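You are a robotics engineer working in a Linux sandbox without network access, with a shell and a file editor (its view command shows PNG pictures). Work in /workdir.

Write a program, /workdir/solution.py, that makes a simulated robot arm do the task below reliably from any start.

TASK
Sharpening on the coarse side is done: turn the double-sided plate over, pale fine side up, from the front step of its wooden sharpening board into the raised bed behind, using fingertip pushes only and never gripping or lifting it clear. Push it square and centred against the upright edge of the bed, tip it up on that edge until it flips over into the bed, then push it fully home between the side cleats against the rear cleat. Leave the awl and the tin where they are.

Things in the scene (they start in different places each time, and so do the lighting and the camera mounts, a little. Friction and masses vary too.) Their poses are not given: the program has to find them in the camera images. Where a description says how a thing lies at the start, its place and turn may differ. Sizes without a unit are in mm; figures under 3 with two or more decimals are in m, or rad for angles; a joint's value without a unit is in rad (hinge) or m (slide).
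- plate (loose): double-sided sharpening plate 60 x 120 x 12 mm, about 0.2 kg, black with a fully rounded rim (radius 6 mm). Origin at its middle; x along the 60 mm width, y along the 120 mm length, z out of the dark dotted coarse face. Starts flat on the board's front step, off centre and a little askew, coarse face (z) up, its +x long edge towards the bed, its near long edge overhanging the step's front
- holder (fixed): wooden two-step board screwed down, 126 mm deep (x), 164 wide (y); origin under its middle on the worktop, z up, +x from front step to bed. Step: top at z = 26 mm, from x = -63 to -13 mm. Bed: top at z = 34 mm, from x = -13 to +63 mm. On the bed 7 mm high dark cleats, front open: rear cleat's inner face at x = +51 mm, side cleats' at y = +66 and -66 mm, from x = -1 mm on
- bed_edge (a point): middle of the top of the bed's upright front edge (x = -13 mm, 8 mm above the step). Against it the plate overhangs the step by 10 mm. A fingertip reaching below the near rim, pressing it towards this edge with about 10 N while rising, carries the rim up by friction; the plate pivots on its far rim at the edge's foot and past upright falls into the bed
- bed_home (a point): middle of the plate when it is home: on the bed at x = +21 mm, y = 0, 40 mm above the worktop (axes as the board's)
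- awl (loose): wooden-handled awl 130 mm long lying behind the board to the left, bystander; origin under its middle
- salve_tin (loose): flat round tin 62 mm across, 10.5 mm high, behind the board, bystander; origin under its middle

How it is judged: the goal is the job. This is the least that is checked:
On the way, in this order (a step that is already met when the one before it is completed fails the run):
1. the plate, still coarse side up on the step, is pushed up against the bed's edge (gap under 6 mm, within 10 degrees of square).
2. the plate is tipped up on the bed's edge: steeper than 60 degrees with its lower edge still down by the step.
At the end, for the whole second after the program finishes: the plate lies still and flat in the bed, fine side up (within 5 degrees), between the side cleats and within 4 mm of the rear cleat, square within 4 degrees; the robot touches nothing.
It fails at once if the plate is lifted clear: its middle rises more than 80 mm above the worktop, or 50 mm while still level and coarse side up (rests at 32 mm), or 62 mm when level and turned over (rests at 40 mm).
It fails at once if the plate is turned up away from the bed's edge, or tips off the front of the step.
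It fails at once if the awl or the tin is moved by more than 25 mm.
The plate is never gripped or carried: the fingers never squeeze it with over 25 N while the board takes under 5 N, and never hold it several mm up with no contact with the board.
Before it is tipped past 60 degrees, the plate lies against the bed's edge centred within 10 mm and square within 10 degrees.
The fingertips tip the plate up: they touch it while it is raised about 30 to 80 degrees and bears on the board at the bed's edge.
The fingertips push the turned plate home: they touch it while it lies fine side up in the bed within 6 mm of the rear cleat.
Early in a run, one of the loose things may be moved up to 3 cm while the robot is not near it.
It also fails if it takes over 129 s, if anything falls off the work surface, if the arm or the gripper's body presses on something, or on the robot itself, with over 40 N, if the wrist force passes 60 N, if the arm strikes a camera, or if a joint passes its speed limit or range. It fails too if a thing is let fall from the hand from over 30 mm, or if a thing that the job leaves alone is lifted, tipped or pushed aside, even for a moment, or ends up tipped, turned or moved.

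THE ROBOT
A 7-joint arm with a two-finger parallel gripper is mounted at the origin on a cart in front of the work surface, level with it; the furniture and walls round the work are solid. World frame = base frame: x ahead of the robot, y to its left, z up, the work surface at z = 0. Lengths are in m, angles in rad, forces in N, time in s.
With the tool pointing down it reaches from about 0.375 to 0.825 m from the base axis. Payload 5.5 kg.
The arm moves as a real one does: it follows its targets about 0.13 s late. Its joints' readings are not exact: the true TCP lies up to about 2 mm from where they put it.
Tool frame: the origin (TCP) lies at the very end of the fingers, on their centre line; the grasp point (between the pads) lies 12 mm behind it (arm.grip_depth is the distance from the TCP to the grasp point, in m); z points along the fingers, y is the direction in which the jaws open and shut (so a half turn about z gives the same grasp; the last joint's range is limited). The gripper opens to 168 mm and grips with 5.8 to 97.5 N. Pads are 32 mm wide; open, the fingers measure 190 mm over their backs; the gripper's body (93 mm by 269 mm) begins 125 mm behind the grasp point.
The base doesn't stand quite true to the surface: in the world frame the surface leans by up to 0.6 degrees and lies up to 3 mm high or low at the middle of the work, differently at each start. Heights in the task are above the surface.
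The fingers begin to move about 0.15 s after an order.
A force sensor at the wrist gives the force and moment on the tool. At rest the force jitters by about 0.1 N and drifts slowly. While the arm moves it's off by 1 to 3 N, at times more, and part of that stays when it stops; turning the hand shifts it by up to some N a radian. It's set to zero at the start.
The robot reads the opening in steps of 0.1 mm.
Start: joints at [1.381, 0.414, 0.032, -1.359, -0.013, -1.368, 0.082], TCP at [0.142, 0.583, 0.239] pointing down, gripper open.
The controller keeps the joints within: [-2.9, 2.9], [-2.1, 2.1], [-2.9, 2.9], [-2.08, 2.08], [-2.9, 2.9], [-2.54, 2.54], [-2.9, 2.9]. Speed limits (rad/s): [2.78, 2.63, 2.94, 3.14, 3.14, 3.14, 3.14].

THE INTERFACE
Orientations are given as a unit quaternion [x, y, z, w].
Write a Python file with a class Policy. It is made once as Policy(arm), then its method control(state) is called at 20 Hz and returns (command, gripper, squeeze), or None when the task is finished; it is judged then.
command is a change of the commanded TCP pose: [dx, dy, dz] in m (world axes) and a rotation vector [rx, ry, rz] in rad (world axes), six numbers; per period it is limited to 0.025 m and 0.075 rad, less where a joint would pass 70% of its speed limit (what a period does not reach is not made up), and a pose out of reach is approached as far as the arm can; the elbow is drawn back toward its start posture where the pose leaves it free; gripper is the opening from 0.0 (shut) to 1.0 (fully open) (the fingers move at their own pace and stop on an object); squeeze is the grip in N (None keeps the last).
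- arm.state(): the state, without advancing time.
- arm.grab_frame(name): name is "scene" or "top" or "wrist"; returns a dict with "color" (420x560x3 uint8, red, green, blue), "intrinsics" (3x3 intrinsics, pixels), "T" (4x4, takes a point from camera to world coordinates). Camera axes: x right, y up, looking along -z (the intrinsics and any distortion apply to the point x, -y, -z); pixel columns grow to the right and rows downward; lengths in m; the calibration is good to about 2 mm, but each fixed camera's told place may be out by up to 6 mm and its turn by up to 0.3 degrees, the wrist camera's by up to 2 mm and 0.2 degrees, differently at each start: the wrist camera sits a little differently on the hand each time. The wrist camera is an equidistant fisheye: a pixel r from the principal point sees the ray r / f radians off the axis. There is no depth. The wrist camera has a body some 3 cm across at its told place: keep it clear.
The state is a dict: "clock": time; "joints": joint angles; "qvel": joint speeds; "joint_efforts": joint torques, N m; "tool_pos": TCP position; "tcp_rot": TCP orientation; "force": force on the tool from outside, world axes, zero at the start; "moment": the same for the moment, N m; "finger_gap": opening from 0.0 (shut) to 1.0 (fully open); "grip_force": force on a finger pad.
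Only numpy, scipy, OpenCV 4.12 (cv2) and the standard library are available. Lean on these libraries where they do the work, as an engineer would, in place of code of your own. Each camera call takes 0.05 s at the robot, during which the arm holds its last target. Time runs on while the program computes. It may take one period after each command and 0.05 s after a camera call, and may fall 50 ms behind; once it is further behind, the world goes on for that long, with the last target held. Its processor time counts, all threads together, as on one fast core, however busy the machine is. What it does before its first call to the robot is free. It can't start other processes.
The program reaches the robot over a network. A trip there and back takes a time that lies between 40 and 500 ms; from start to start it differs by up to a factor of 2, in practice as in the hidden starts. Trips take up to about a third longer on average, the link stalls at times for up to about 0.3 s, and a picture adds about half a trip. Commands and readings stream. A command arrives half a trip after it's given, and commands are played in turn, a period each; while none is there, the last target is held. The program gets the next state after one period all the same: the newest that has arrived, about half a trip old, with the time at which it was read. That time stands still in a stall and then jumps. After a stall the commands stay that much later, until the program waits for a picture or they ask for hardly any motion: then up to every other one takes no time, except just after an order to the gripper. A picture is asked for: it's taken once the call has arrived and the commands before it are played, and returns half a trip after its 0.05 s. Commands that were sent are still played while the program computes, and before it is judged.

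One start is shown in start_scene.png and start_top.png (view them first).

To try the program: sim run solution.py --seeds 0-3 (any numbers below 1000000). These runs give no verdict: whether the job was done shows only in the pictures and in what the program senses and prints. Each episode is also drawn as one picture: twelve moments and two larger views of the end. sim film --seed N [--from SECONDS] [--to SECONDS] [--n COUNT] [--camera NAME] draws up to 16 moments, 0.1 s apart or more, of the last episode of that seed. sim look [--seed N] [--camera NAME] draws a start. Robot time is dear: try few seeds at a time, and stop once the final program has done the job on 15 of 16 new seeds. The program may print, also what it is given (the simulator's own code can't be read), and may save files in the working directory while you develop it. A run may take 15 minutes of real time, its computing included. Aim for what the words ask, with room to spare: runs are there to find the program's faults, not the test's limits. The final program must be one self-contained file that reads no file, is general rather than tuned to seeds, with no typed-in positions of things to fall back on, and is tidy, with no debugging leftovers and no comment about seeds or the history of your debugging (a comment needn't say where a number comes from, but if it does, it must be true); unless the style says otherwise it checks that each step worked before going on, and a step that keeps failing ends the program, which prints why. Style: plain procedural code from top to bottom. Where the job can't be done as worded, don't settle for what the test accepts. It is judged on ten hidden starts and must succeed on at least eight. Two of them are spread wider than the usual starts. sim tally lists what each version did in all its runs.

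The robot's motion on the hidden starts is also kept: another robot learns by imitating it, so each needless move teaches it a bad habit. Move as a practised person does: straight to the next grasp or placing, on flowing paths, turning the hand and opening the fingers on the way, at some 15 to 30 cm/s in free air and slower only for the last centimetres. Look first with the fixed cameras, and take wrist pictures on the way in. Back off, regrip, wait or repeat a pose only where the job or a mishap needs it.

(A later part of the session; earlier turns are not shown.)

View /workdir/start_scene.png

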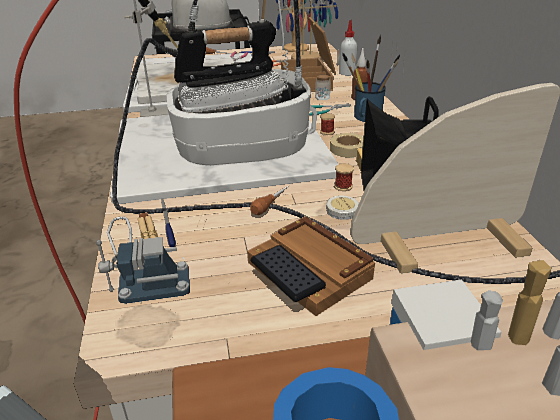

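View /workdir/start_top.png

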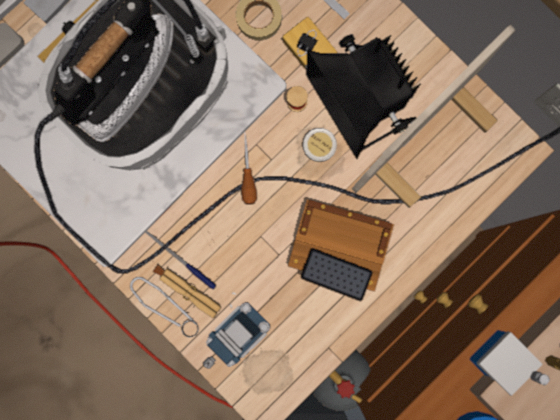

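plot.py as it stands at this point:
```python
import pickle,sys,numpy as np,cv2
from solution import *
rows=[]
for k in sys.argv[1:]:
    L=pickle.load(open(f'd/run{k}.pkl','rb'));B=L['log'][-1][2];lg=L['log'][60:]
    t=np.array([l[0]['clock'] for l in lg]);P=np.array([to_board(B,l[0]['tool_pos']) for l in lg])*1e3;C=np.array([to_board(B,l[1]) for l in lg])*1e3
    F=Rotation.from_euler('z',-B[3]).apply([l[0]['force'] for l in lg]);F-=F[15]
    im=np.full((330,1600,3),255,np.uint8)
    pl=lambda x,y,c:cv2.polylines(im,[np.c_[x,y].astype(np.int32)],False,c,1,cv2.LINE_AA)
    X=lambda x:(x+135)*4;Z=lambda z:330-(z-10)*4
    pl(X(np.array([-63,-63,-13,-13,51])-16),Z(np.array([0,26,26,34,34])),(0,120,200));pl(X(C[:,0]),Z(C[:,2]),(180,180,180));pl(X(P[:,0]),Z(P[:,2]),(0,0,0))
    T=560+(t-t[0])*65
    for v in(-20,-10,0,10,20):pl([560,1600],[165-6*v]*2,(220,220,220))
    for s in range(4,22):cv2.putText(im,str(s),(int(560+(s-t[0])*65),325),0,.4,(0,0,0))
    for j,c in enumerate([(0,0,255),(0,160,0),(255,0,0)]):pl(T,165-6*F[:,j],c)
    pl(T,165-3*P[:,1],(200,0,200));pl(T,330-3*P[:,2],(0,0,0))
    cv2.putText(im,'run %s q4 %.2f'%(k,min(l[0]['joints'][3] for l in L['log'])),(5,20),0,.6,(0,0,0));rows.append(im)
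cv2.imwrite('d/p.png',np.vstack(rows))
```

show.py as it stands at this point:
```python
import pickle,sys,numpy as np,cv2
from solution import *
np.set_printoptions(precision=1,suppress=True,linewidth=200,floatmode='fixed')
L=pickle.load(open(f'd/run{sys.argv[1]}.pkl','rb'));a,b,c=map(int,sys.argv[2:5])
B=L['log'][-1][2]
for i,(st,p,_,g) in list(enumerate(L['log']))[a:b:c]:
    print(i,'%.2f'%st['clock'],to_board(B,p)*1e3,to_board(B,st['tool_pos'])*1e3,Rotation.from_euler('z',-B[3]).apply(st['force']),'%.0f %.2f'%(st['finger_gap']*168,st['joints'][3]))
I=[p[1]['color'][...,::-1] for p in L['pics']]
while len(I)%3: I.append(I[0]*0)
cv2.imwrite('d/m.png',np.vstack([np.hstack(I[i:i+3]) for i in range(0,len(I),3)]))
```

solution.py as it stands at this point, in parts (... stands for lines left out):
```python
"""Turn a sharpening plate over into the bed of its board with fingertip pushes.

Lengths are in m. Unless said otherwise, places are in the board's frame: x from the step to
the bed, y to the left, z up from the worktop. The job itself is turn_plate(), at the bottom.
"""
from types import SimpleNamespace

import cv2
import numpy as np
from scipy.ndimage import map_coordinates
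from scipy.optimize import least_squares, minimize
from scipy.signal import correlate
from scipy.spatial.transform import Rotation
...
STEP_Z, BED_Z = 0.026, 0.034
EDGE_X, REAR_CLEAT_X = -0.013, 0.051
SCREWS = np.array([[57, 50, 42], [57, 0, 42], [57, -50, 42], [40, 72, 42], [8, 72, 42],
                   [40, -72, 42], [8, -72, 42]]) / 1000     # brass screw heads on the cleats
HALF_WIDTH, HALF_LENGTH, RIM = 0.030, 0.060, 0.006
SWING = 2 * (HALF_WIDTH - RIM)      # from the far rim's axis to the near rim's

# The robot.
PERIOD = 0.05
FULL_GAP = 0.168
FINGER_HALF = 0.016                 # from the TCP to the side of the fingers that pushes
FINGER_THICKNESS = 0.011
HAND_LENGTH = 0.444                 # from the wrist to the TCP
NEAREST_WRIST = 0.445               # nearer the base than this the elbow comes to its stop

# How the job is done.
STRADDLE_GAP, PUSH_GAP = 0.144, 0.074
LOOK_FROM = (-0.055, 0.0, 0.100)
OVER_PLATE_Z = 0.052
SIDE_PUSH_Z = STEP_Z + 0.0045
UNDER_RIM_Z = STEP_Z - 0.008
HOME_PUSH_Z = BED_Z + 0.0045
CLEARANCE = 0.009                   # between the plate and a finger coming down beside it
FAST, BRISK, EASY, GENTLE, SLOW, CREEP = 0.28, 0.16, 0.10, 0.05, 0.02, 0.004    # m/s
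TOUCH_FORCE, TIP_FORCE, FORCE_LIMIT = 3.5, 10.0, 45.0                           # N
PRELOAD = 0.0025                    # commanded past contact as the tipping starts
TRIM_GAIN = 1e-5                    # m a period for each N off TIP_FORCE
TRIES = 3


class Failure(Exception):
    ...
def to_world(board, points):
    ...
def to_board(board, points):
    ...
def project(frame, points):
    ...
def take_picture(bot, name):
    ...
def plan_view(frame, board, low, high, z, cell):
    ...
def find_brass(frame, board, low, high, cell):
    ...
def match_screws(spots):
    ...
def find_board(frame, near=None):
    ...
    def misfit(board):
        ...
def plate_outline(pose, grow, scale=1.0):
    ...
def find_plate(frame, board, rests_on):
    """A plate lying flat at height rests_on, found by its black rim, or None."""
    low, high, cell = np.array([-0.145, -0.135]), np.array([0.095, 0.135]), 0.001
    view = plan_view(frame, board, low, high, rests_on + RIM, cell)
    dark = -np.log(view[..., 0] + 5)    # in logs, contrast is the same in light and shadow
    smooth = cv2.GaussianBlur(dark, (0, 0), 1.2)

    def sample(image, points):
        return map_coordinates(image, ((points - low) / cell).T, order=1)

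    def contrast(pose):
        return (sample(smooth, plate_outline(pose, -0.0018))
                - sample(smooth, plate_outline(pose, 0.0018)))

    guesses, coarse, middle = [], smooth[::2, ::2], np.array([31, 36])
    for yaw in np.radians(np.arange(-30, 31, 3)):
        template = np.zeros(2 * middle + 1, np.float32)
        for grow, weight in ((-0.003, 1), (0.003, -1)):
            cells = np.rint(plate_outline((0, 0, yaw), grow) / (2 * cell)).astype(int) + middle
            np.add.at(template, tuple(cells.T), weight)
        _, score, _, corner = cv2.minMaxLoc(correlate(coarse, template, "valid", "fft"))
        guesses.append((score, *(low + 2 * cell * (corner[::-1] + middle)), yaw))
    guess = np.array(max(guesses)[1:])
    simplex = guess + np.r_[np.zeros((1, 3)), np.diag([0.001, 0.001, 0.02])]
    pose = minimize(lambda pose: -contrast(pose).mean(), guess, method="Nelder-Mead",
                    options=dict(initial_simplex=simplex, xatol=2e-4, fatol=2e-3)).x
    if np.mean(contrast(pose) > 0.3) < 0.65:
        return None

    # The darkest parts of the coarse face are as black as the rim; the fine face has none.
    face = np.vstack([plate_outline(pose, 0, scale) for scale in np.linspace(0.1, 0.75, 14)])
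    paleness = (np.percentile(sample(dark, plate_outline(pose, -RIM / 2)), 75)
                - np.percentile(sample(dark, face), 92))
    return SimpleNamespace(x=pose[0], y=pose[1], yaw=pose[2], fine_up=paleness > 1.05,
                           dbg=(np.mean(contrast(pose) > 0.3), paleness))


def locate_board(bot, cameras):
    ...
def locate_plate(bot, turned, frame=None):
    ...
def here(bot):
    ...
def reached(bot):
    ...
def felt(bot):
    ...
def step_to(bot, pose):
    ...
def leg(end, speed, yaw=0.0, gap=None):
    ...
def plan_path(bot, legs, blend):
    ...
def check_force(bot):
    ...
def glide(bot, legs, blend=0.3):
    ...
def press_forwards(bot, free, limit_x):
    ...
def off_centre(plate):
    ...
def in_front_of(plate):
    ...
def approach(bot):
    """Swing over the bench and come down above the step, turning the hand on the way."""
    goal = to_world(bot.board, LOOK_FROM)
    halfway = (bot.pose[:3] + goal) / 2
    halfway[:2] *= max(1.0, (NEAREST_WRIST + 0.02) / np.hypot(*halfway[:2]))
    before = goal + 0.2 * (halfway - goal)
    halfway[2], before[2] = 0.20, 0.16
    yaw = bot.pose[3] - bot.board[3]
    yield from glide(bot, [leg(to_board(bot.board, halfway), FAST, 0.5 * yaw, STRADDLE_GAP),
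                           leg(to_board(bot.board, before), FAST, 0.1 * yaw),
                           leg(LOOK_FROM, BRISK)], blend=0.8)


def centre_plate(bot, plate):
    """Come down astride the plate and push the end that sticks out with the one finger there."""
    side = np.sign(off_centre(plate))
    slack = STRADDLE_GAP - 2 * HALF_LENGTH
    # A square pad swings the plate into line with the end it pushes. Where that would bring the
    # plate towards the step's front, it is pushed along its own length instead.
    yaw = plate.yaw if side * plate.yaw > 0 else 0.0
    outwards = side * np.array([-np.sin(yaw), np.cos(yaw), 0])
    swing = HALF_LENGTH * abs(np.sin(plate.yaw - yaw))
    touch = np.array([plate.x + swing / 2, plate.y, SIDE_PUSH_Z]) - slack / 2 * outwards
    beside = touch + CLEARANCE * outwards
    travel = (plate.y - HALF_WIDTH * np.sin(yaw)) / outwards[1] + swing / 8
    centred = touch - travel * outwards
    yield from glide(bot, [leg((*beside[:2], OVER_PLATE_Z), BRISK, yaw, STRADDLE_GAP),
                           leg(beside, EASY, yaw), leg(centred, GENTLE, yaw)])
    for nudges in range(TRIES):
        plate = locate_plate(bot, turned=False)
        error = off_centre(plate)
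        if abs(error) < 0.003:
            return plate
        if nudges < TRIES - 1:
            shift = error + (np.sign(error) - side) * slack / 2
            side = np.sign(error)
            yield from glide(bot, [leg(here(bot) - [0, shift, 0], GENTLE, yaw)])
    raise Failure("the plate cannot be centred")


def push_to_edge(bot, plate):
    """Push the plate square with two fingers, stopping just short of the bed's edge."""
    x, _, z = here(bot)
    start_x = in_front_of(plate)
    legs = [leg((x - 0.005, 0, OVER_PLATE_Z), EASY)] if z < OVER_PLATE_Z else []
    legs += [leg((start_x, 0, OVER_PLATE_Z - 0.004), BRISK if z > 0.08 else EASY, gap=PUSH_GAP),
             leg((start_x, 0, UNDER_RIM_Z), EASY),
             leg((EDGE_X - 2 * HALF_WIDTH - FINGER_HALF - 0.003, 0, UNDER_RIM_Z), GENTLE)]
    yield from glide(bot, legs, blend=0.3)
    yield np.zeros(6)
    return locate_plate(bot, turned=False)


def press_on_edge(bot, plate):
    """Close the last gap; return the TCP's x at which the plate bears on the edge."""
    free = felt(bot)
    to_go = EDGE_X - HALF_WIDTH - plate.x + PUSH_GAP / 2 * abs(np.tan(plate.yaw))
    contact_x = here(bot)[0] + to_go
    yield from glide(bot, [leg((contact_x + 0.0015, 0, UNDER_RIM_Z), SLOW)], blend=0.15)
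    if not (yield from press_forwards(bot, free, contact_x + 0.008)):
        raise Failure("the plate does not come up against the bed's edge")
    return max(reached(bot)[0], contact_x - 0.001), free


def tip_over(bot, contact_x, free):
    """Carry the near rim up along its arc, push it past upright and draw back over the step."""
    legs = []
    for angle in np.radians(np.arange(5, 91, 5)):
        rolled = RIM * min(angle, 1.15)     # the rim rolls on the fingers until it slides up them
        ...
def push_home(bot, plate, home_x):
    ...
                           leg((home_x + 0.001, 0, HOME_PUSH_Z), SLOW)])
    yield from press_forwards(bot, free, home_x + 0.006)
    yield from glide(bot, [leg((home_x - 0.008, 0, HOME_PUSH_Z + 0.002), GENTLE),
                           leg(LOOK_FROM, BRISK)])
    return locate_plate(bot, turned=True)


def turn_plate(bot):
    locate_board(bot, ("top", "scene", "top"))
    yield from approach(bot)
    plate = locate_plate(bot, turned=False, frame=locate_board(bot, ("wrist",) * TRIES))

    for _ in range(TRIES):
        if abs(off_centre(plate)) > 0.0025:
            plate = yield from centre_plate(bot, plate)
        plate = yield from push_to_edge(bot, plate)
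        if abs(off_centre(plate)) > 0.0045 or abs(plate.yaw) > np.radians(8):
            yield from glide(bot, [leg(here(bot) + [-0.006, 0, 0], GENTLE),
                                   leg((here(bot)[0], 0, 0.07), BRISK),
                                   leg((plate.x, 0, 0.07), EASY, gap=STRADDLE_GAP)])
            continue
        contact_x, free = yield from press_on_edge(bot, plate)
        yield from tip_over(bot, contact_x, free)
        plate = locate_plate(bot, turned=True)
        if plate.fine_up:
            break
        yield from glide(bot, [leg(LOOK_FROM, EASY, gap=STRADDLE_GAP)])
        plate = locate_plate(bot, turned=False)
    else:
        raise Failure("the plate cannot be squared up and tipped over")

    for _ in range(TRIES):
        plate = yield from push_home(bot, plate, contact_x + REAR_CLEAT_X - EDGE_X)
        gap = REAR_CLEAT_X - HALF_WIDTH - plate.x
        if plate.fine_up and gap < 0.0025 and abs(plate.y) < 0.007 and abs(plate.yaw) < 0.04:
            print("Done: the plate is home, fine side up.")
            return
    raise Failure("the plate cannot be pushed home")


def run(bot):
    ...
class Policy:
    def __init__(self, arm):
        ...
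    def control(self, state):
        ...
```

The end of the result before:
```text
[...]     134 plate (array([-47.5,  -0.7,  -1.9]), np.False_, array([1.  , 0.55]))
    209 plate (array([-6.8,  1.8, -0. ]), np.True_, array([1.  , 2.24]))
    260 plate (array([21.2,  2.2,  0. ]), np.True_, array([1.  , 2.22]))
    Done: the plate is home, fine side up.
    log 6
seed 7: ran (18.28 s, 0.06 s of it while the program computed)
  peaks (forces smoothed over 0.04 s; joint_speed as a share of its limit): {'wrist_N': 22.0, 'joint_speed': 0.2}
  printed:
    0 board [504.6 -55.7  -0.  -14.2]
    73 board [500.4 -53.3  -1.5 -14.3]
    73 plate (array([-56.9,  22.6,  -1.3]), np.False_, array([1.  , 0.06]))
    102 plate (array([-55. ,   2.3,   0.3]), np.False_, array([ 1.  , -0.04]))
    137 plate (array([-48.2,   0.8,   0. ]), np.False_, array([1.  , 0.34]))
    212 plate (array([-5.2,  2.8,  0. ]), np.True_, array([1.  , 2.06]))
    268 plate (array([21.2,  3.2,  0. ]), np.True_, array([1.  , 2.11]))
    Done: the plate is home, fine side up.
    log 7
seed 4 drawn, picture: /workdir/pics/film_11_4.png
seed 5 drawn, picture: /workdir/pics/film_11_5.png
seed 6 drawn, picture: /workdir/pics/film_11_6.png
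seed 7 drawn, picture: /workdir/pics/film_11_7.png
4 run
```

```bash
cd /workdir; python3 plot.py 4 5 6 7; python3 show.py 7 120 215 3
```

View /workdir/d/p.png

View /workdir/pics/film_11_7.png

```text
120 7.53 [-110.0    0.0   39.6] [-68.3   1.1  52.2] [ 0.1 -0.4  0.9] 127 -1.92
123 7.68 [-110.0   -0.0   25.3] [-81.5   0.4  52.8] [-0.1 -0.6 -0.7] 95 -1.92
126 7.83 [-106.0   -0.0   18.2] [-94.0   0.2  51.9] [ 0.6 -1.2 -0.3] 75 -1.93
129 7.98 [-98.7   0.0  18.0] [-107.0    0.5   45.0] [ 0.3 -1.6  1.1] 74 -1.93
132 8.13 [-92.9  -0.0  18.0] [-111.2    0.1   31.7] [-0.5 -0.7  0.6] 74 -1.95
135 8.28 [-92.0  -0.0  18.0] [-109.9   -0.5   19.8] [-0.1 -1.5 -1.1] 74 -1.95
138 8.98 [-91.0  -0.0  18.0] [-93.2  -0.1  18.0] [-0.6 -1.2 -0.8] 74 -1.95
141 9.12 [-88.0   0.0  18.0] [-92.9   0.1  18.2] [-0.6 -1.5 -1.0] 74 -1.95
144 9.28 [-85.5   0.0  18.0] [-92.3   0.3  18.4] [-0.5 -1.2 -0.8] 74 -1.95
147 9.43 [-84.9  -0.0  18.0] [-91.5   0.4  18.4] [-1.4 -1.4 -1.1] 74 -1.95
150 9.58 [-84.3   0.0  18.0] [-88.8   0.4  18.5] [-0.7 -0.9 -0.9] 74 -1.95
153 9.73 [-84.6   0.0  19.8] [-88.2   0.4  18.5] [-11.3  -1.3  -1.3] 74 -1.95
156 9.88 [-85.3   0.0  23.6] [-88.1   0.4  18.5] [-15.0  -1.7  -1.2] 74 -1.95
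159 10.03 [-85.2   0.0  27.4] [-88.0   0.4  18.5] [-17.4  -1.7  -1.2] 74 -1.95
162 10.18 [-84.8  -0.0  31.3] [-87.9   0.4  18.7] [-20.1  -2.3  -1.8] 74 -1.95
165 10.33 [-84.2   0.0  35.4] [-87.9   0.5  21.1] [-16.2  -3.2  -1.6] 74 -1.95
168 10.48 [-83.2  -0.0  39.5] [-87.6   0.5  25.2] [-15.8  -4.2  -0.1] 74 -1.95
171 10.63 [-81.7  -0.0  43.8] [-87.0   0.7  29.2] [-15.2  -2.9   1.3] 74 -1.95
174 10.78 [-79.7   0.0  48.2] [-86.0   0.9  33.2] [-14.1  -3.0   1.6] 74 -1.94
177 10.93 [-77.1  -0.0  52.7] [-84.7   0.9  37.4] [-12.6  -2.4   2.3] 74 -1.94
180 11.08 [-73.7   0.0  57.4] [-83.0   1.0  41.7] [-11.6  -2.3   2.6] 74 -1.93
183 11.23 [-69.3  -0.0  62.2] [-80.8   1.1  46.2] [-10.9  -2.5   3.6] 74 -1.93
186 11.37 [-63.6  -0.0  66.8] [-78.2   1.1  50.3] [-9.5 -2.1  3.4] 74 -1.93
189 11.37 [-55.8  -0.0  70.4] [-78.2   1.1  50.3] [-9.5 -2.1  3.4] 74 -1.93
192 11.68 [-45.7   0.0  72.5] [-70.0   1.4  59.9] [-4.7 -2.8  3.8] 74 -1.92
195 11.83 [-32.3  -0.0  71.7] [-68.8   1.3  61.3] [-0.6 -0.5 -0.7] 74 -1.91
198 11.93 [-18.3   0.0  69.5] [-68.8   0.8  61.8] [-0.7 -0.8 -1.1] 74 -1.91
201 12.12 [-23.3   0.0  67.1] [-62.7   0.4  67.6] [-0.6 -1.2 -0.1] 74 -1.91
204 12.27 [-38.1  -0.0  64.5] [-54.6   1.2  72.4] [-1.0 -0.7 -0.6] 74 -1.90
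207 12.43 [-52.9   0.0  61.9] [-41.4   0.8  75.9] [-1.2 -1.8  0.8] 74 -1.87
210 12.58 [-63.5   0.0  60.1] [-28.8   0.6  72.7] [-0.1 -2.0 -1.0] 74 -1.84
213 13.51 [-63.4  -0.0  58.7] [-62.7   1.4  61.6] [-0.0 -1.2 -0.1] 74 -1.92
```

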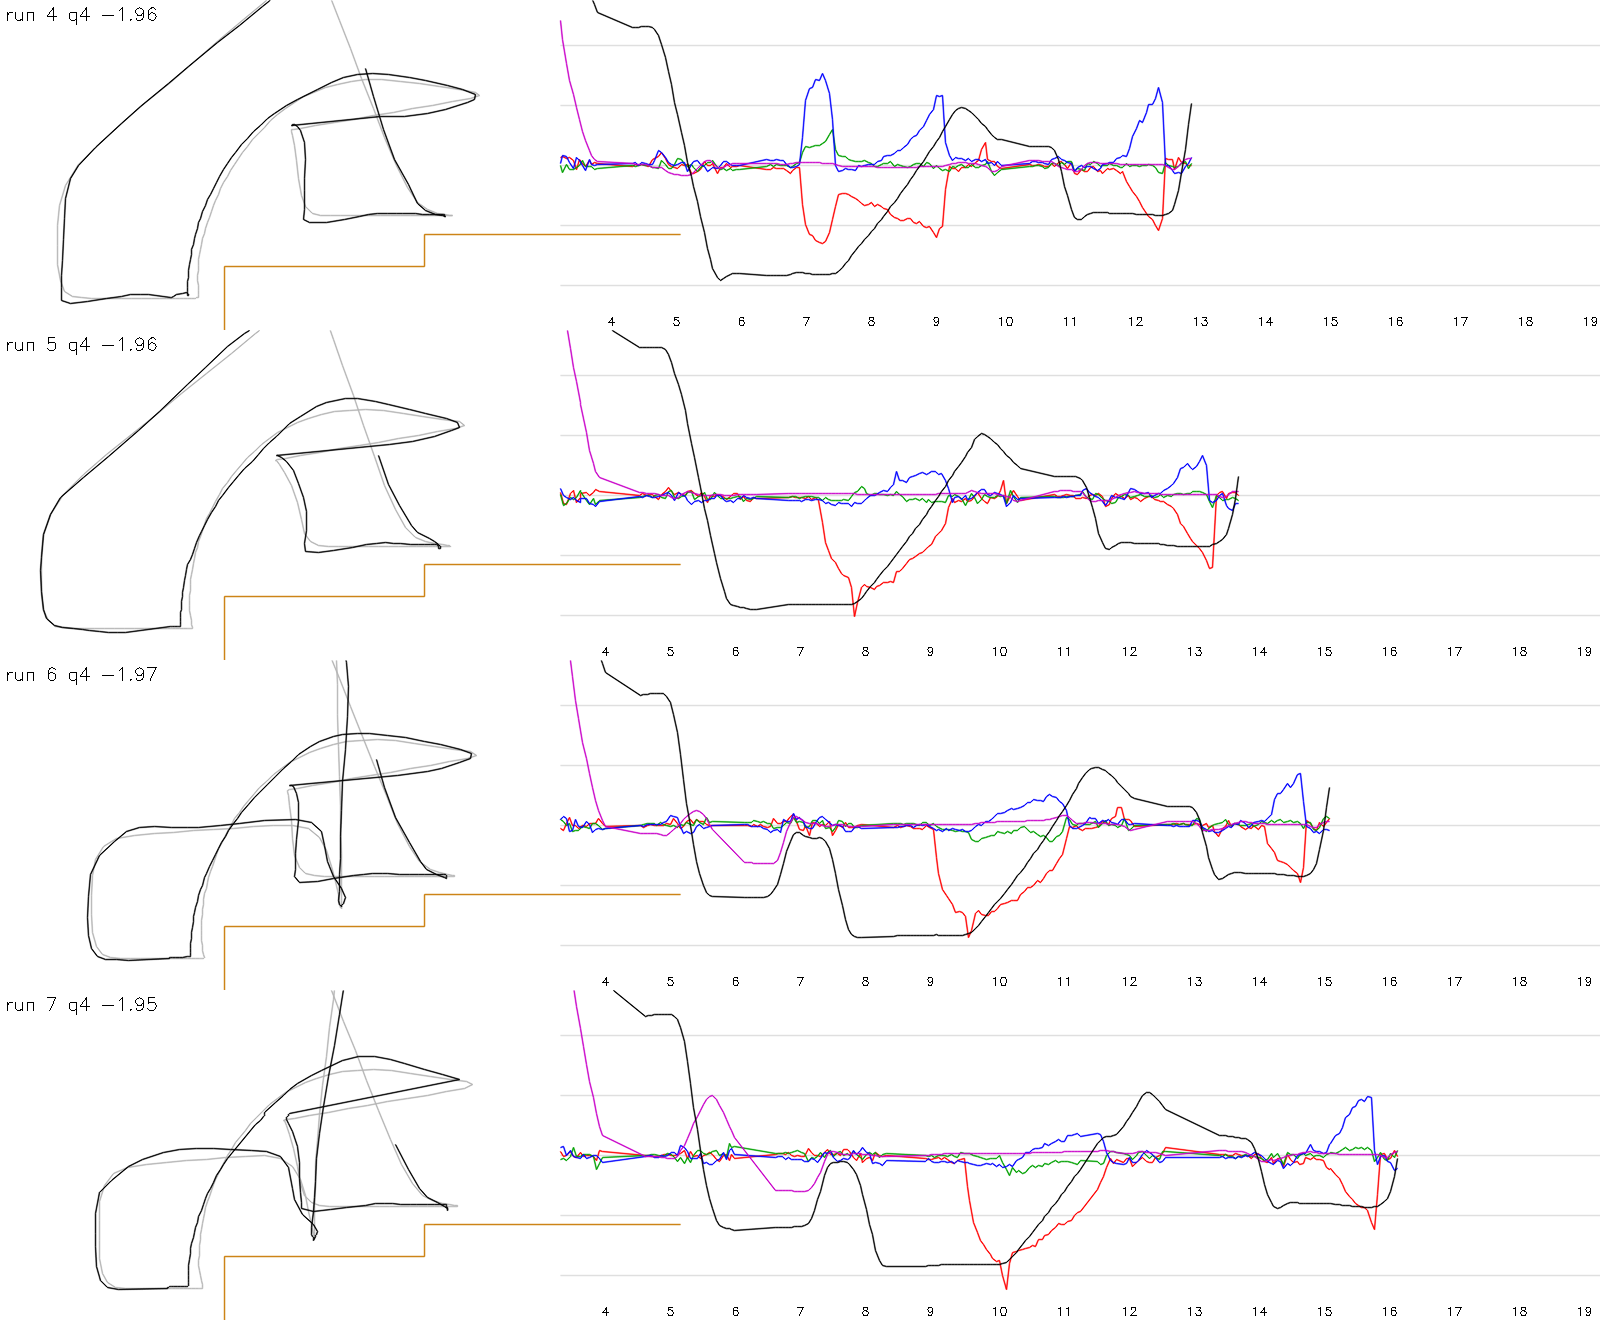

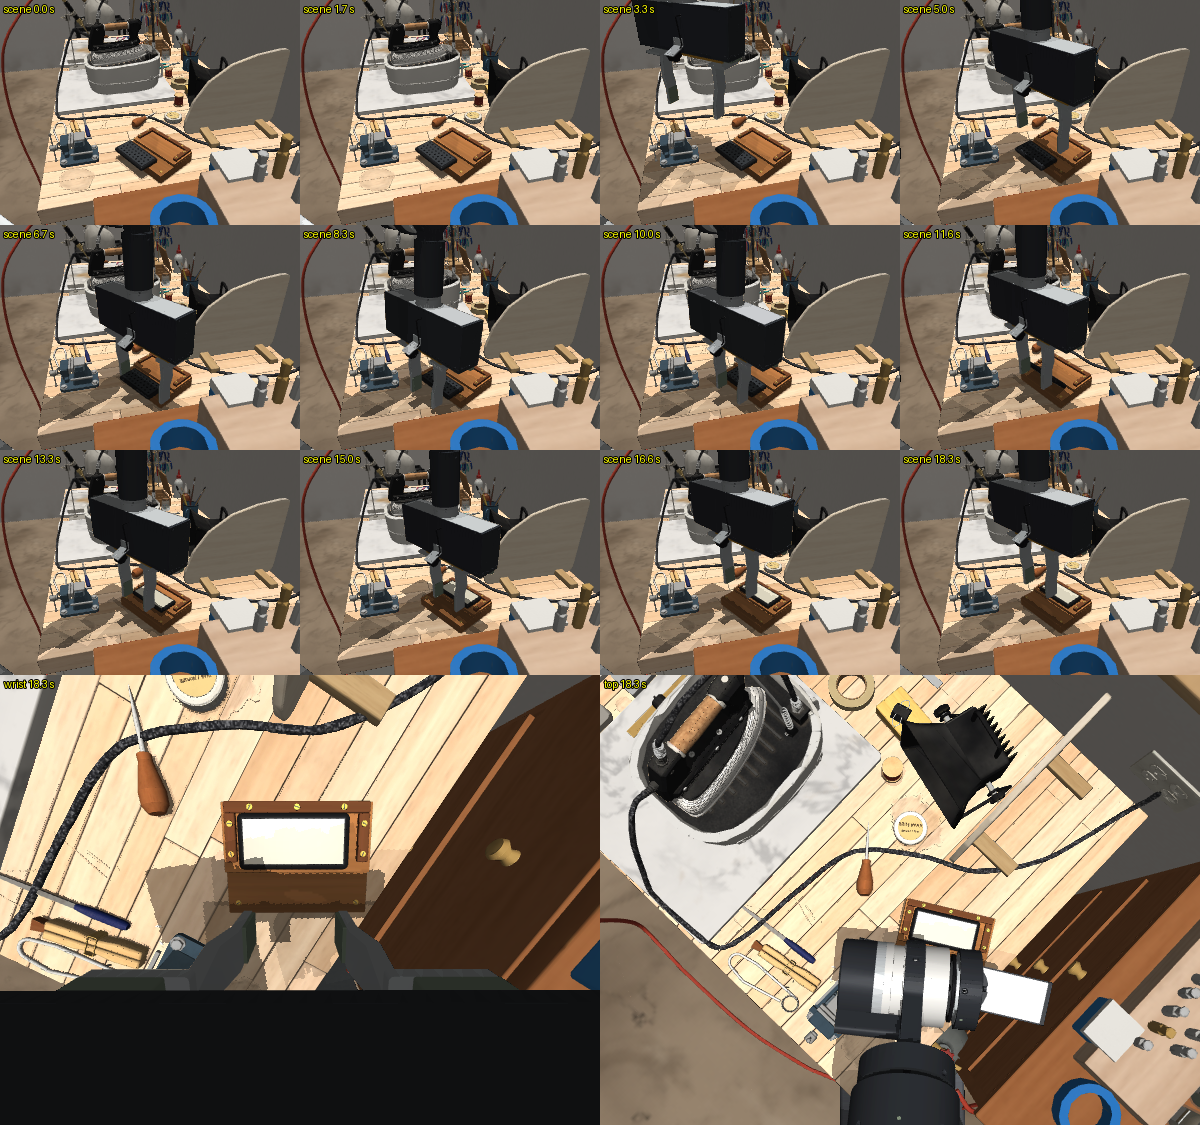

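```bash
cd /workdir; python3 - <<'E'
s=open('solution.py').read()
def rep(a,b):
    global s
    assert s.count(a)==1,a
    s=s.replace(a,b)
rep('''fine_up=paleness > 1.05,
                           dbg=(np.mean(contrast(pose) > 0.3), paleness))''','fine_up=paleness > 1.0)')
rep("NEAREST_WRIST = 0.445               # nearer the base than this the elbow comes to its stop","NEAREST_WRIST = 0.435               # from the base axis, to keep the elbow off its stop")
rep("(NEAREST_WRIST + 0.02)","(NEAREST_WRIST + 0.03)")
rep("0.28, 0.16, 0.10","0.28, 0.18, 0.10")
rep("TRIES = 3\n","CENTRED = 0.003                     # so little off centre the push from the front puts right\nTRIES = 3\n")
rep("if abs(error) < 0.003:","if abs(error) <= CENTRED:")
rep("if abs(off_centre(plate)) > 0.0025:","if abs(off_centre(plate)) > CENTRED:")
a=s.index("def push_to_edge");b=s.index("def press_on_edge")
s=s[:a]+'''def push_to_edge(bot, plate):
    """Push the plate square with two fingers until just short of the edge, and look at it."""
    x, _, z = here(bot)
    start_x, start_y = in_front_of(plate), off_centre(plate)
    end_x = EDGE_X - 2 * HALF_WIDTH - FINGER_HALF - 0.003
    legs = [leg((x - 0.005, 0, OVER_PLATE_Z), EASY)] if z < OVER_PLATE_Z else []
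    legs += [leg((start_x, start_y, OVER_PLATE_Z - 0.004), EASY if legs else BRISK, gap=PUSH_GAP),
             leg((start_x, start_y, UNDER_RIM_Z), EASY),
             leg((min(start_x + CLEARANCE, end_x), start_y, UNDER_RIM_Z), GENTLE),
             leg((end_x, 0, UNDER_RIM_Z), GENTLE)]
    yield from glide(bot, legs)
    yield np.zeros(6)       # the arm catches up before the picture
    return locate_plate(bot, turned=False)


def rise_for_another_try(bot):
    """Bring the open fingers back above the step and look at the plate afresh."""
    x, y, z = here(bot)
    yield from glide(bot, [leg((x - 0.006, y, z), GENTLE), leg((x - 0.006, y, 0.07), BRISK),
                           leg(LOOK_FROM, BRISK, gap=STRADDLE_GAP)])
    return locate_plate(bot, turned=False)


'''+s[b:]
a=s.index("        if abs(off_centre(plate)) > 0.0045");b=s.index("    else:\n        raise Failure(\"the plate cannot be squared")
s=s[:a]+'''        if abs(off_centre(plate)) < 0.0045 and abs(plate.yaw) < np.radians(8):
            contact_x, free = yield from press_on_edge(bot, plate)
            yield from tip_over(bot, contact_x, free)
            plate = locate_plate(bot, turned=True)
            if plate.fine_up:
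                break
        plate = yield from rise_for_another_try(bot)
'''+s[b:]
rep('''return the TCP's x at which the plate bears on the edge."""''','''return the TCP's x at the stop and the force reading when free."""''')
rep("abs(plate.y) < 0.007","abs(plate.y) < 0.0065")
rep('''def turn_plate(bot):
''','''def turn_plate(bot):
    """Find the board, centre the plate, square it on the edge, tip it over and push it home."""
''')
open('solution.py','w').write(s)
E
cat > fault.py <<'E'

_n=dict(tip=0,home=0,look=0)
_t,_h,_c=tip_over,push_home,centre_plate
def tip_over(bot,cx,free):
    _n['tip']+=1
    if _n['tip']==1:
        print('FAULT: missed tip'); yield from glide(bot,[leg((cx-.005,0,.018),GENTLE),leg((cx-.005,0,.07),EASY),leg((cx+.025,0,.06),EASY)])
    else: yield from _t(bot,cx,free)
def push_home(bot,p,hx):
    _n['home']+=1
    return (yield from _h(bot,p,hx-(.012 if _n['home']==1 else 0)))
_g=glide
def glide(bot,legs,blend=.3):
    if len(legs)==3 and abs(legs[2].end[2]-SIDE_PUSH_Z)<1e-6 and not _n['look']:
        _n['look']=1; print('FAULT: overshoot'); legs[2].end=legs[2].end+.007*np.sign(legs[2].end[1]-legs[1].end[1])*np.array([0,1,0])
    yield from _g(bot,legs,blend)
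E
cat solution.py tail.py fault.py > devf.py; sim run devf.py --seeds 9
```

```text
seed 9: ran (28.37 s, 0.1 s of it while the program computed)
  peaks (forces smoothed over 0.04 s; joint_speed as a share of its limit): {'wrist_N': 16.97, 'joint_speed': 0.2}
  printed:
    0 board [ 5.262e+02 -3.590e+01 -0.000e+00 -2.000e-01]
    72 board [ 5.177e+02 -3.790e+01 -1.700e+00 -1.000e-01]
    72 plate (array([-55.2,  25.2,  -0. ]), np.False_, np.int64(0))
    FAULT: overshoot
    104 plate (array([-55.1,  -5.9,  -0.3]), np.False_, np.int64(0))
    121 plate (array([-55.2,  -1.8,  -0. ]), np.False_, np.int64(0))
    156 plate (array([-48.2,  -0.2,  -0. ]), np.False_, np.int64(0))
    FAULT: missed tip
    196 plate (array([-41.8,   1. ,   0. ]), np.False_, np.int64(0))
    196 plate (array([-43.2,   0.9,  -0. ]), np.False_, np.int64(0))
    209 plate (array([-43.2,   0.8,  -0. ]), np.False_, np.int64(0))
    232 plate (array([-43.2,   0.8,  -0. ]), np.False_, np.int64(0))
    319 plate (array([-5.8,  1.8,  0. ]), np.True_, np.int64(0))
    384 plate (array([14.8,  2.2, -0. ]), np.True_, np.int64(0))
    432 plate (array([21.2,  2.2, -0. ]), np.True_, np.int64(0))
    Done: the plate is home, fine side up.
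    log 8
seed 9 drawn, picture: /workdir/pics/film_12_9.png
1 run
```

```bash
cd /workdir; python3 - <<'E'
s=open('solution.py').read()
s=s.replace('''            print("Done: the plate is home, fine side up.")''','''            print(f"Done: fine side up, {1000 * gap:.1f} mm from the rear cleat, "
                  f"{1000 * plate.y:.1f} mm off centre, {np.degrees(plate.yaw):.1f} deg askew.")''')
s=s.replace("The job itself is turn_plate(), at the bottom.","The job itself is turn_plate(), near the end.")
s=s.replace("CENTRED = 0.003                     # so little off centre the push from the front puts right","CENTRED = 0.003                     # an offset that the push from the front can still take out")
open('solution.py','w').write(s)
E
cat solution.py; awk 'length>100' solution.py; sim run solution.py --seeds 100-107
```

```text
"""Turn a sharpening plate over into the bed of its board with fingertip pushes.

Lengths are in m. Unless said otherwise, places are in the board's frame: x from the step to
the bed, y to the left, z up from the worktop. The job itself is turn_plate(), near the end.
"""
from types import SimpleNamespace

import cv2
import numpy as np
from scipy.ndimage import map_coordinates
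from scipy.optimize import least_squares, minimize
from scipy.signal import correlate
from scipy.spatial.transform import Rotation

# The board and the plate.
STEP_Z, BED_Z = 0.026, 0.034
EDGE_X, REAR_CLEAT_X = -0.013, 0.051
SCREWS = np.array([[57, 50, 42], [57, 0, 42], [57, -50, 42], [40, 72, 42], [8, 72, 42],
                   [40, -72, 42], [8, -72, 42]]) / 1000     # brass screw heads on the cleats
HALF_WIDTH, HALF_LENGTH, RIM = 0.030, 0.060, 0.006
SWING = 2 * (HALF_WIDTH - RIM)      # from the far rim's axis to the near rim's

# The robot.
PERIOD = 0.05
FULL_GAP = 0.168
FINGER_HALF = 0.016                 # from the TCP to the side of the fingers that pushes
FINGER_THICKNESS = 0.011
HAND_LENGTH = 0.444                 # from the wrist to the TCP
NEAREST_WRIST = 0.435               # from the base axis, to keep the elbow off its stop

# How the job is done.
STRADDLE_GAP, PUSH_GAP = 0.144, 0.074
LOOK_FROM = (-0.055, 0.0, 0.100)
OVER_PLATE_Z = 0.052
SIDE_PUSH_Z = STEP_Z + 0.0045
UNDER_RIM_Z = STEP_Z - 0.008
HOME_PUSH_Z = BED_Z + 0.0045
CLEARANCE = 0.009                   # between the plate and a finger coming down beside it
FAST, BRISK, EASY, GENTLE, SLOW, CREEP = 0.28, 0.18, 0.10, 0.05, 0.02, 0.004    # m/s
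TOUCH_FORCE, TIP_FORCE, FORCE_LIMIT = 3.5, 10.0, 45.0                           # N
PRELOAD = 0.0025                    # commanded past contact as the tipping starts
TRIM_GAIN = 1e-5                    # m a period for each N off TIP_FORCE
CENTRED = 0.003                     # an offset that the push from the front can still take out
TRIES = 3


class Failure(Exception):
    """A step that cannot be completed."""


# ---------------------------------------------------------------- seeing

def to_world(board, points):
    """Board-frame points in the world; board is (x, y, z, yaw)."""
    return board[:3] + np.asarray(points) @ Rotation.from_euler("z", board[3]).as_matrix().T


def to_board(board, points):
    return Rotation.from_euler("z", -board[3]).apply(points - board[:3])


def project(frame, points):
    """Pixels at which world points appear."""
    ray = (points - frame["T"][:3, 3]) @ frame["T"][:3, :3] * [1, -1, -1]
    if frame["fisheye"]:
        off_axis = np.hypot(ray[..., :1], ray[..., 1:2]) + 1e-12
        plane = ray[..., :2] * np.arctan2(off_axis, ray[..., 2:]) / off_axis
    else:
        plane = ray[..., :2] / ray[..., 2:]
    return plane * np.diag(frame["intrinsics"])[:2] + frame["intrinsics"][:2, 2]


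def take_picture(bot, name):
    frame = dict(bot.arm.grab_frame(name), fisheye=name == "wrist")
    bot.state = bot.arm.state()
    return frame


def plan_view(frame, board, low, high, z, cell):
    """The picture laid out on the level plane at z: rows along x, columns along y."""
    x, y = np.meshgrid(np.arange(low[0], high[0], cell), np.arange(low[1], high[1], cell),
                       indexing="ij")
    pixels = project(frame, to_world(board, np.dstack([x, y, np.full_like(x, z)])))
    return cv2.remap(frame["color"].astype(np.float32), pixels.astype(np.float32), None,
                     cv2.INTER_LINEAR)


def find_brass(frame, board, low, high, cell):
    """The most screw-like yellow spots between low and high, as world points."""
    view = plan_view(frame, board, low, high, SCREWS[0, 2], cell)
    yellow = np.log(view + 10) @ np.float32([-1, 2, -1])
    spot = (cv2.GaussianBlur(yellow, (0, 0), 0.0024 / cell)
            - cv2.GaussianBlur(yellow, (0, 0), 0.0040 / cell))
    peaks = np.argwhere((spot == cv2.dilate(spot, np.ones((7, 7)))) & (spot > 0.03))
    peaks = peaks[np.all((peaks > 0) & (peaks < np.array(spot.shape) - 1), axis=1)]
    peaks = peaks[np.argsort(-spot[tuple(peaks.T)])[:40]]
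    shift = np.zeros(peaks.shape)
    for axis, step in enumerate(np.eye(2, dtype=int)):
        before, top, after = (spot[tuple((peaks + k * step).T)] for k in (-1, 0, 1))
        shift[:, axis] = 0.5 * (before - after) / (before - 2 * top + after - 1e-9)
    places = low + cell * (peaks + shift)
    return to_world(board, np.c_[places, np.full(len(places), SCREWS[0, 2])])


def match_screws(spots):
    """Pair spots with the screw pattern: (screw indices, spot indices, yaw), or None."""
    found, model = spots[:, :2] @ [1, 1j], SCREWS[:, :2] @ [1, 1j]
    spans = found[None, :] - found[:, None]
    best, best_cost = None, np.inf
    for a, b in ((0, 2), (3, 5), (4, 6)):
        for i, j in np.argwhere(np.abs(np.abs(spans / (model[b] - model[a])) - 1) < 0.04):
            turn = spans[i, j] / (model[b] - model[a])
            miss = np.abs((found[i] + turn * (model - model[a]))[:, None] - found)
            nearest = miss.min(axis=1)
            cost = np.minimum(nearest, 0.003).sum()
            hits = np.flatnonzero(nearest < 0.003)
            if len(hits) >= 5 and cost < best_cost:
                best, best_cost = (hits, miss.argmin(axis=1)[hits], np.angle(turn)), cost
    return best


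def find_board(frame, near=None):
    """The board's (x, y, z, yaw) from its screws, or None.

    Without an earlier estimate the whole reach is searched and the board is taken to be at z = 0.
    """
    if near is None:
        spots = find_brass(frame, np.zeros(4), (0.33, -0.30), (0.83, 0.30), 0.0015)
    else:
        spots = find_brass(frame, near, (-0.025, -0.105), (0.090, 0.105), 0.001)
    match = match_screws(spots)
    if match is None:
        return None
    screws, seen = SCREWS[match[0]], spots[match[1]]
    pixels = project(frame, seen)
    guess = np.r_[(seen - to_world(np.r_[0, 0, 0, match[2]], screws)).mean(axis=0), match[2]]
    hold_height = 1e4 if near is None else 0.0

    def misfit(board):
        return np.r_[(project(frame, to_world(board, screws)) - pixels).ravel(),
                     hold_height * board[2]]

    return least_squares(misfit, guess, loss="soft_l1").x


def plate_outline(pose, grow, scale=1.0):
    """Points along the sides of a plate at (x, y, yaw), moved outwards by grow, then scaled."""
    along, across = np.linspace(-0.052, 0.052, 36), np.linspace(-0.022, 0.022, 24)
    half = np.r_[HALF_WIDTH + grow + 1j * along, across + 1j * (HALF_LENGTH + grow)]
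    points = scale * np.r_[half, -half] * np.exp(1j * pose[2]) + pose[0] + 1j * pose[1]
    return np.c_[points.real, points.imag]


def find_plate(frame, board, rests_on):
    """A plate lying flat at height rests_on, found by its black rim, or None."""
    low, high, cell = np.array([-0.145, -0.135]), np.array([0.095, 0.135]), 0.001
    view = plan_view(frame, board, low, high, rests_on + RIM, cell)
    dark = -np.log(view[..., 0] + 5)    # in logs, contrast is the same in light and shadow
    smooth = cv2.GaussianBlur(dark, (0, 0), 1.2)

    def sample(image, points):
        return map_coordinates(image, ((points - low) / cell).T, order=1)

    def contrast(pose):
        return (sample(smooth, plate_outline(pose, -0.0018))
                - sample(smooth, plate_outline(pose, 0.0018)))

    guesses, coarse, middle = [], smooth[::2, ::2], np.array([31, 36])
    for yaw in np.radians(np.arange(-30, 31, 3)):
        template = np.zeros(2 * middle + 1, np.float32)
        for grow, weight in ((-0.003, 1), (0.003, -1)):
            cells = np.rint(plate_outline((0, 0, yaw), grow) / (2 * cell)).astype(int) + middle
            np.add.at(template, tuple(cells.T), weight)
        _, score, _, corner = cv2.minMaxLoc(correlate(coarse, template, "valid", "fft"))
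        guesses.append((score, *(low + 2 * cell * (corner[::-1] + middle)), yaw))
    guess = np.array(max(guesses)[1:])
    simplex = guess + np.r_[np.zeros((1, 3)), np.diag([0.001, 0.001, 0.02])]
    pose = minimize(lambda pose: -contrast(pose).mean(), guess, method="Nelder-Mead",
                    options=dict(initial_simplex=simplex, xatol=2e-4, fatol=2e-3)).x
    if np.mean(contrast(pose) > 0.3) < 0.65:
        return None

    # The darkest parts of the coarse face are as black as the rim; the fine face has none.
    face = np.vstack([plate_outline(pose, 0, scale) for scale in np.linspace(0.1, 0.75, 14)])
    paleness = (np.percentile(sample(dark, plate_outline(pose, -RIM / 2)), 75)
                - np.percentile(sample(dark, face), 92))
    return SimpleNamespace(x=pose[0], y=pose[1], yaw=pose[2], fine_up=paleness > 1.0)


def locate_board(bot, cameras):
    """Update bot.board from the first of the cameras that shows it; return that picture."""
    for name in cameras:
        frame = take_picture(bot, name)
        board = find_board(frame, bot.board)
        if board is not None:
            bot.board = board
            return frame
    raise Failure("the board cannot be found")


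def locate_plate(bot, turned, frame=None):
    """The plate, coarse side up on the step or fine side up in the bed; turned is expected."""
    for _ in range(TRIES):
        frame = frame or take_picture(bot, "wrist")
        for fine_up in (turned, not turned):
            plate = find_plate(frame, bot.board, BED_Z if fine_up else STEP_Z)
            if plate and plate.fine_up == fine_up:
                return plate
        frame = None
    raise Failure("the plate is not to be seen lying flat on the board")


# ---------------------------------------------------------------- moving

def here(bot):
    """Where the TCP is commanded to be."""
    return to_board(bot.board, bot.pose[:3])


def reached(bot):
    """Where the TCP last was."""
    return to_board(bot.board, bot.state["tool_pos"])


def felt(bot):
    """The force on the fingers, in the board's axes."""
    return Rotation.from_euler("z", -bot.board[3]).apply(bot.state["force"])


def step_to(bot, pose):
    """One period's command to a world (x, y, z, yaw): fingers down, leaning out if too near."""
    lean = max(0.0, NEAREST_WRIST - np.hypot(*pose[:2])) / HAND_LENGTH
    rotation = Rotation.from_euler("xyz", [np.pi, lean, pose[3]])
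    command = np.r_[pose[:3] - bot.pose[:3], (rotation * bot.rotation.inv()).as_rotvec()]
    bot.pose, bot.rotation = pose, rotation
    return command


def leg(end, speed, yaw=0.0, gap=None):
    """A straight stretch of a path, with the hand's yaw at its end and the gap ordered on it."""
    return SimpleNamespace(end=end, speed=speed, yaw=yaw, gap=gap)


def plan_path(bot, legs, blend):
    """(world pose, finger gap) for each period, the corners rounded over blend seconds."""
    corners = np.array([bot.pose] + [np.r_[to_world(bot.board, part.end), bot.board[3] + part.yaw]
                                     for part in legs])
    lengths = np.linalg.norm(np.diff(corners[:, :3], axis=0), axis=1)
    times = np.r_[0, np.cumsum(lengths / [part.speed for part in legs] + 1e-6)]
    window = np.hanning(round(blend / PERIOD) + 2)[1:-1]
    clock = PERIOD * np.arange(2 - len(window), np.ceil(times[-1] / PERIOD) + len(window))
    poses = np.transpose([np.convolve(np.interp(clock, times, values), window / window.sum(),
                                      "valid") for values in corners.T])
    gaps = np.full(len(poses), bot.gap)
    for part, begins in zip(legs, times):
        if part.gap is not None:
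            gaps[int(np.ceil(begins / PERIOD)):] = part.gap
    return zip(poses, gaps)


def check_force(bot):
    if np.linalg.norm(bot.state["force"]) > FORCE_LIMIT:
        raise Failure("the hand has run into something")


def glide(bot, legs, blend=0.3):
    for pose, bot.gap in plan_path(bot, legs, blend):
        check_force(bot)
        yield step_to(bot, pose)


def press_forwards(bot, free, limit_x):
    """Creep along x until the force, less its free reading, tells of a stop."""
    while (free - felt(bot))[0] < TOUCH_FORCE:
        if here(bot)[0] > limit_x:
            return False
        yield step_to(bot, np.r_[to_world(bot.board, here(bot) + [CREEP * PERIOD, 0, 0]),
                                 bot.pose[3]])
    return True


# ---------------------------------------------------------------- the job

def off_centre(plate):
    """y of the near rim's middle, which stays put when a push from the front squares the plate."""
    return plate.y - HALF_WIDTH * np.sin(plate.yaw)


def in_front_of(plate):
    """The TCP's x at which both fingers can come down clear of the near rim."""
    span = PUSH_GAP / 2 + FINGER_THICKNESS + abs(plate.y)
    return plate.x - HALF_WIDTH - span * abs(np.tan(plate.yaw)) - FINGER_HALF - CLEARANCE


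def approach(bot):
    """Swing over the bench and come down above the step, turning the hand on the way."""
    goal = to_world(bot.board, LOOK_FROM)
    halfway = (bot.pose[:3] + goal) / 2
    halfway[:2] *= max(1.0, (NEAREST_WRIST + 0.03) / np.hypot(*halfway[:2]))
    before = goal + 0.2 * (halfway - goal)
    halfway[2], before[2] = 0.20, 0.16
    yaw = bot.pose[3] - bot.board[3]
    yield from glide(bot, [leg(to_board(bot.board, halfway), FAST, 0.5 * yaw, STRADDLE_GAP),
                           leg(to_board(bot.board, before), FAST, 0.1 * yaw),
                           leg(LOOK_FROM, BRISK)], blend=0.8)


def centre_plate(bot, plate):
    """Come down astride the plate and push the end that sticks out with the one finger there."""
    side = np.sign(off_centre(plate))
    slack = STRADDLE_GAP - 2 * HALF_LENGTH
    # A square pad swings the plate into line with the end it pushes. Where that would bring the
    # plate towards the step's front, it is pushed along its own length instead.
    yaw = plate.yaw if side * plate.yaw > 0 else 0.0
    outwards = side * np.array([-np.sin(yaw), np.cos(yaw), 0])
    swing = HALF_LENGTH * abs(np.sin(plate.yaw - yaw))
    touch = np.array([plate.x + swing / 2, plate.y, SIDE_PUSH_Z]) - slack / 2 * outwards
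    beside = touch + CLEARANCE * outwards
    travel = (plate.y - HALF_WIDTH * np.sin(yaw)) / outwards[1] + swing / 8
    centred = touch - travel * outwards
    yield from glide(bot, [leg((*beside[:2], OVER_PLATE_Z), BRISK, yaw, STRADDLE_GAP),
                           leg(beside, EASY, yaw), leg(centred, GENTLE, yaw)])
    for nudges in range(TRIES):
        plate = locate_plate(bot, turned=False)
        error = off_centre(plate)
        if abs(error) <= CENTRED:
            return plate
        if nudges < TRIES - 1:
            shift = error + (np.sign(error) - side) * slack / 2
            side = np.sign(error)
            yield from glide(bot, [leg(here(bot) - [0, shift, 0], GENTLE, yaw)])
    raise Failure("the plate cannot be centred")


def push_to_edge(bot, plate):
    """Push the plate square with two fingers until just short of the edge, and look at it."""
    x, _, z = here(bot)
    start_x, start_y = in_front_of(plate), off_centre(plate)
    end_x = EDGE_X - 2 * HALF_WIDTH - FINGER_HALF - 0.003
    legs = [leg((x - 0.005, 0, OVER_PLATE_Z), EASY)] if z < OVER_PLATE_Z else []
    legs += [leg((start_x, start_y, OVER_PLATE_Z - 0.004), EASY if legs else BRISK, gap=PUSH_GAP),
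             leg((start_x, start_y, UNDER_RIM_Z), EASY),
             leg((min(start_x + CLEARANCE, end_x), start_y, UNDER_RIM_Z), GENTLE),
             leg((end_x, 0, UNDER_RIM_Z), GENTLE)]
    yield from glide(bot, legs)
    yield np.zeros(6)       # the arm catches up before the picture
    return locate_plate(bot, turned=False)


def rise_for_another_try(bot):
    """Bring the open fingers back above the step and look at the plate afresh."""
    x, y, z = here(bot)
    yield from glide(bot, [leg((x - 0.006, y, z), GENTLE), leg((x - 0.006, y, 0.07), BRISK),
                           leg(LOOK_FROM, BRISK, gap=STRADDLE_GAP)])
    return locate_plate(bot, turned=False)


def press_on_edge(bot, plate):
    """Close the last gap; return the TCP's x at the stop and the force reading when free."""
    free = felt(bot)
    to_go = EDGE_X - HALF_WIDTH - plate.x + PUSH_GAP / 2 * abs(np.tan(plate.yaw))
    contact_x = here(bot)[0] + to_go
    yield from glide(bot, [leg((contact_x + 0.0015, 0, UNDER_RIM_Z), SLOW)], blend=0.15)
    if not (yield from press_forwards(bot, free, contact_x + 0.008)):
        raise Failure("the plate does not come up against the bed's edge")
    return max(reached(bot)[0], contact_x - 0.001), free


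def tip_over(bot, contact_x, free):
    """Carry the near rim up along its arc, push it past upright and draw back over the step."""
    legs = []
    for angle in np.radians(np.arange(5, 91, 5)):
        rolled = RIM * min(angle, 1.15)     # the rim rolls on the fingers until it slides up them
        preload = PRELOAD * max(0.0, 1 - angle)     # ever less is needed as the plate steepens
        end = (contact_x + preload + SWING * (1 - np.cos(angle)), 0,
               UNDER_RIM_Z + SWING * np.sin(angle) + rolled)
        legs.append(leg(end, SLOW + 0.005 + 0.022 * angle ** 2))
    legs += [leg((contact_x + 0.076, 0, legs[-1].end[2] - 0.004), EASY),
             leg((contact_x + 0.025, 0, OVER_PLATE_Z + 0.008), EASY)]
    forwards = np.array([np.cos(bot.board[3]), np.sin(bot.board[3]), 0, 0])
    trim = 0.0
    for pose, _ in plan_path(bot, legs, blend=0.2):
        check_force(bot)
        angle = np.arcsin(np.clip((reached(bot)[2] - UNDER_RIM_Z) / (SWING + RIM), 0, 1))
        if angle < np.radians(50):
            pressing = (felt(bot) - free) @ [-np.cos(angle), 0, np.sin(angle)]
            trim = np.clip(trim + TRIM_GAIN * (TIP_FORCE - pressing), -0.004, 0.004)
        yield step_to(bot, pose + trim * forwards)


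def push_home(bot, plate, home_x):
    """Push the turned plate up to the rear cleat, draw back, and look at it."""
    free = felt(bot)
    start_x = in_front_of(plate)
    yield from glide(bot, [leg((start_x, 0, OVER_PLATE_Z), EASY),
                           leg((start_x, 0, HOME_PUSH_Z), EASY),
                           leg((home_x - 0.003, 0, HOME_PUSH_Z), GENTLE),
                           leg((home_x + 0.001, 0, HOME_PUSH_Z), SLOW)])
    yield from press_forwards(bot, free, home_x + 0.006)
    yield from glide(bot, [leg((home_x - 0.008, 0, HOME_PUSH_Z + 0.002), GENTLE),
                           leg(LOOK_FROM, BRISK)])
    return locate_plate(bot, turned=True)


def turn_plate(bot):
    """Find the board, centre the plate, square it on the edge, tip it over and push it home."""
    locate_board(bot, ("top", "scene", "top"))
    yield from approach(bot)
    plate = locate_plate(bot, turned=False, frame=locate_board(bot, ("wrist",) * TRIES))

    for _ in range(TRIES):
        if abs(off_centre(plate)) > CENTRED:
            plate = yield from centre_plate(bot, plate)
        plate = yield from push_to_edge(bot, plate)
        if abs(off_centre(plate)) < 0.0045 and abs(plate.yaw) < np.radians(8):
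            contact_x, free = yield from press_on_edge(bot, plate)
            yield from tip_over(bot, contact_x, free)
            plate = locate_plate(bot, turned=True)
            if plate.fine_up:
                break
        plate = yield from rise_for_another_try(bot)
    else:
        raise Failure("the plate cannot be squared up and tipped over")

    for _ in range(TRIES):
        plate = yield from push_home(bot, plate, contact_x + REAR_CLEAT_X - EDGE_X)
        gap = REAR_CLEAT_X - HALF_WIDTH - plate.x
        if plate.fine_up and gap < 0.0025 and abs(plate.y) < 0.0065 and abs(plate.yaw) < 0.04:
            print(f"Done: fine side up, {1000 * gap:.1f} mm from the rear cleat, "
                  f"{1000 * plate.y:.1f} mm off centre, {np.degrees(plate.yaw):.1f} deg askew.")
            return
    raise Failure("the plate cannot be pushed home")


def run(bot):
    """The job's commands; on a failure, say why and draw the hand clear."""
    try:
        yield from turn_plate(bot)
    except Failure as reason:
        print("Stopped:", reason)
        if bot.board is not None and here(bot)[2] < LOOK_FROM[2] - 0.01:
            clear = leg(here(bot) + [-0.015, 0, 0.06], EASY)
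            for pose, _ in plan_path(bot, [clear], blend=0.2):
                yield step_to(bot, pose)


class Policy:
    def __init__(self, arm):
        state = arm.state()
        rotation = Rotation.from_quat(state["tcp_rot"])
        self.bot = SimpleNamespace(arm=arm, state=state, board=None, gap=FULL_GAP,
                                   pose=np.r_[state["tool_pos"], rotation.as_euler("xyz")[2]],
                                   rotation=rotation)
        self.commands = run(self.bot)

    def control(self, state):
        self.bot.state = state
        command = next(self.commands, None)
        return None if command is None else (command, self.bot.gap / FULL_GAP, None)
seed 100: ran (16.77 s, 0.11 s of it while the program computed)
  peaks (forces smoothed over 0.04 s; joint_speed as a share of its limit): {'wrist_N': 14.39, 'joint_speed': 0.2}
  printed:
    Done: fine side up, 0.2 mm from the rear cleat, 0.2 mm off centre, -0.0 deg askew.
seed 101: ran (13.47 s, 0.05 s of it while the program computed)
  peaks (forces smoothed over 0.04 s; joint_speed as a share of its limit): {'wrist_N': 48.8, 'joint_speed': 0.21}
  printed:
    Stopped: the hand has run into something
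seed 102: ran (15.1 s, 0.11 s of it while the program computed)
  peaks (forces smoothed over 0.04 s; joint_speed as a share of its limit): {'wrist_N': 26.95, 'joint_speed': 0.2}
  printed:
    Done: fine side up, -0.2 mm from the rear cleat, 0.2 mm off centre, -0.0 deg askew.
seed 103: ran (19.63 s, 0.24 s of it while the program computed)
  peaks (forces smoothed over 0.04 s; joint_speed as a share of its limit): {'wrist_N': 28.18, 'joint_speed': 0.2}
  printed:
    Stopped: the plate is not to be seen lying flat on the board
seed 104: ran (16.37 s, 0.05 s of it while the program computed)
  peaks (forces smoothed over 0.04 s; joint_speed as a share of its limit): {'wrist_N': 13.18, 'joint_speed': 0.2}
  printed:
    Done: fine side up, -0.2 mm from the rear cleat, -0.2 mm off centre, 0.0 deg askew.
seed 105: ran (17.3 s, 0.11 s of it while the program computed)
  peaks (forces smoothed over 0.04 s; joint_speed as a share of its limit): {'wrist_N': 16.75, 'joint_speed': 0.21}
  printed:
    Done: fine side up, -0.2 mm from the rear cleat, 1.2 mm off centre, 0.0 deg askew.
seed 106: ran (22.04 s, 0.1 s of it while the program computed)
  peaks (forces smoothed over 0.04 s; joint_speed as a share of its limit): {'wrist_N': 17.12, 'joint_speed': 0.19}
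  printed:
    Done: fine side up, -0.2 mm from the rear cleat, 2.2 mm off centre, -0.0 deg askew.
seed 107: ran (16.81 s)
  peaks (forces smoothed over 0.04 s; joint_speed as a share of its limit): {'wrist_N': 19.52, 'joint_speed': 0.19}
  printed:
    Done: fine side up, -0.2 mm from the rear cleat, 3.2 mm off centre, 0.0 deg askew.
seed 100 drawn, picture: /workdir/pics/film_20_100.png
seed 101 drawn, picture: /workdir/pics/film_20_101.png
seed 102 drawn, picture: /workdir/pics/film_20_102.png
seed 103 drawn, picture: /workdir/pics/film_20_103.png
seed 104 drawn, picture: /workdir/pics/film_20_104.png
seed 105 drawn, picture: /workdir/pics/film_20_105.png
seed 106 drawn, picture: /workdir/pics/film_20_106.png
seed 107 drawn, picture: /workdir/pics/film_20_107.png
8 run
```

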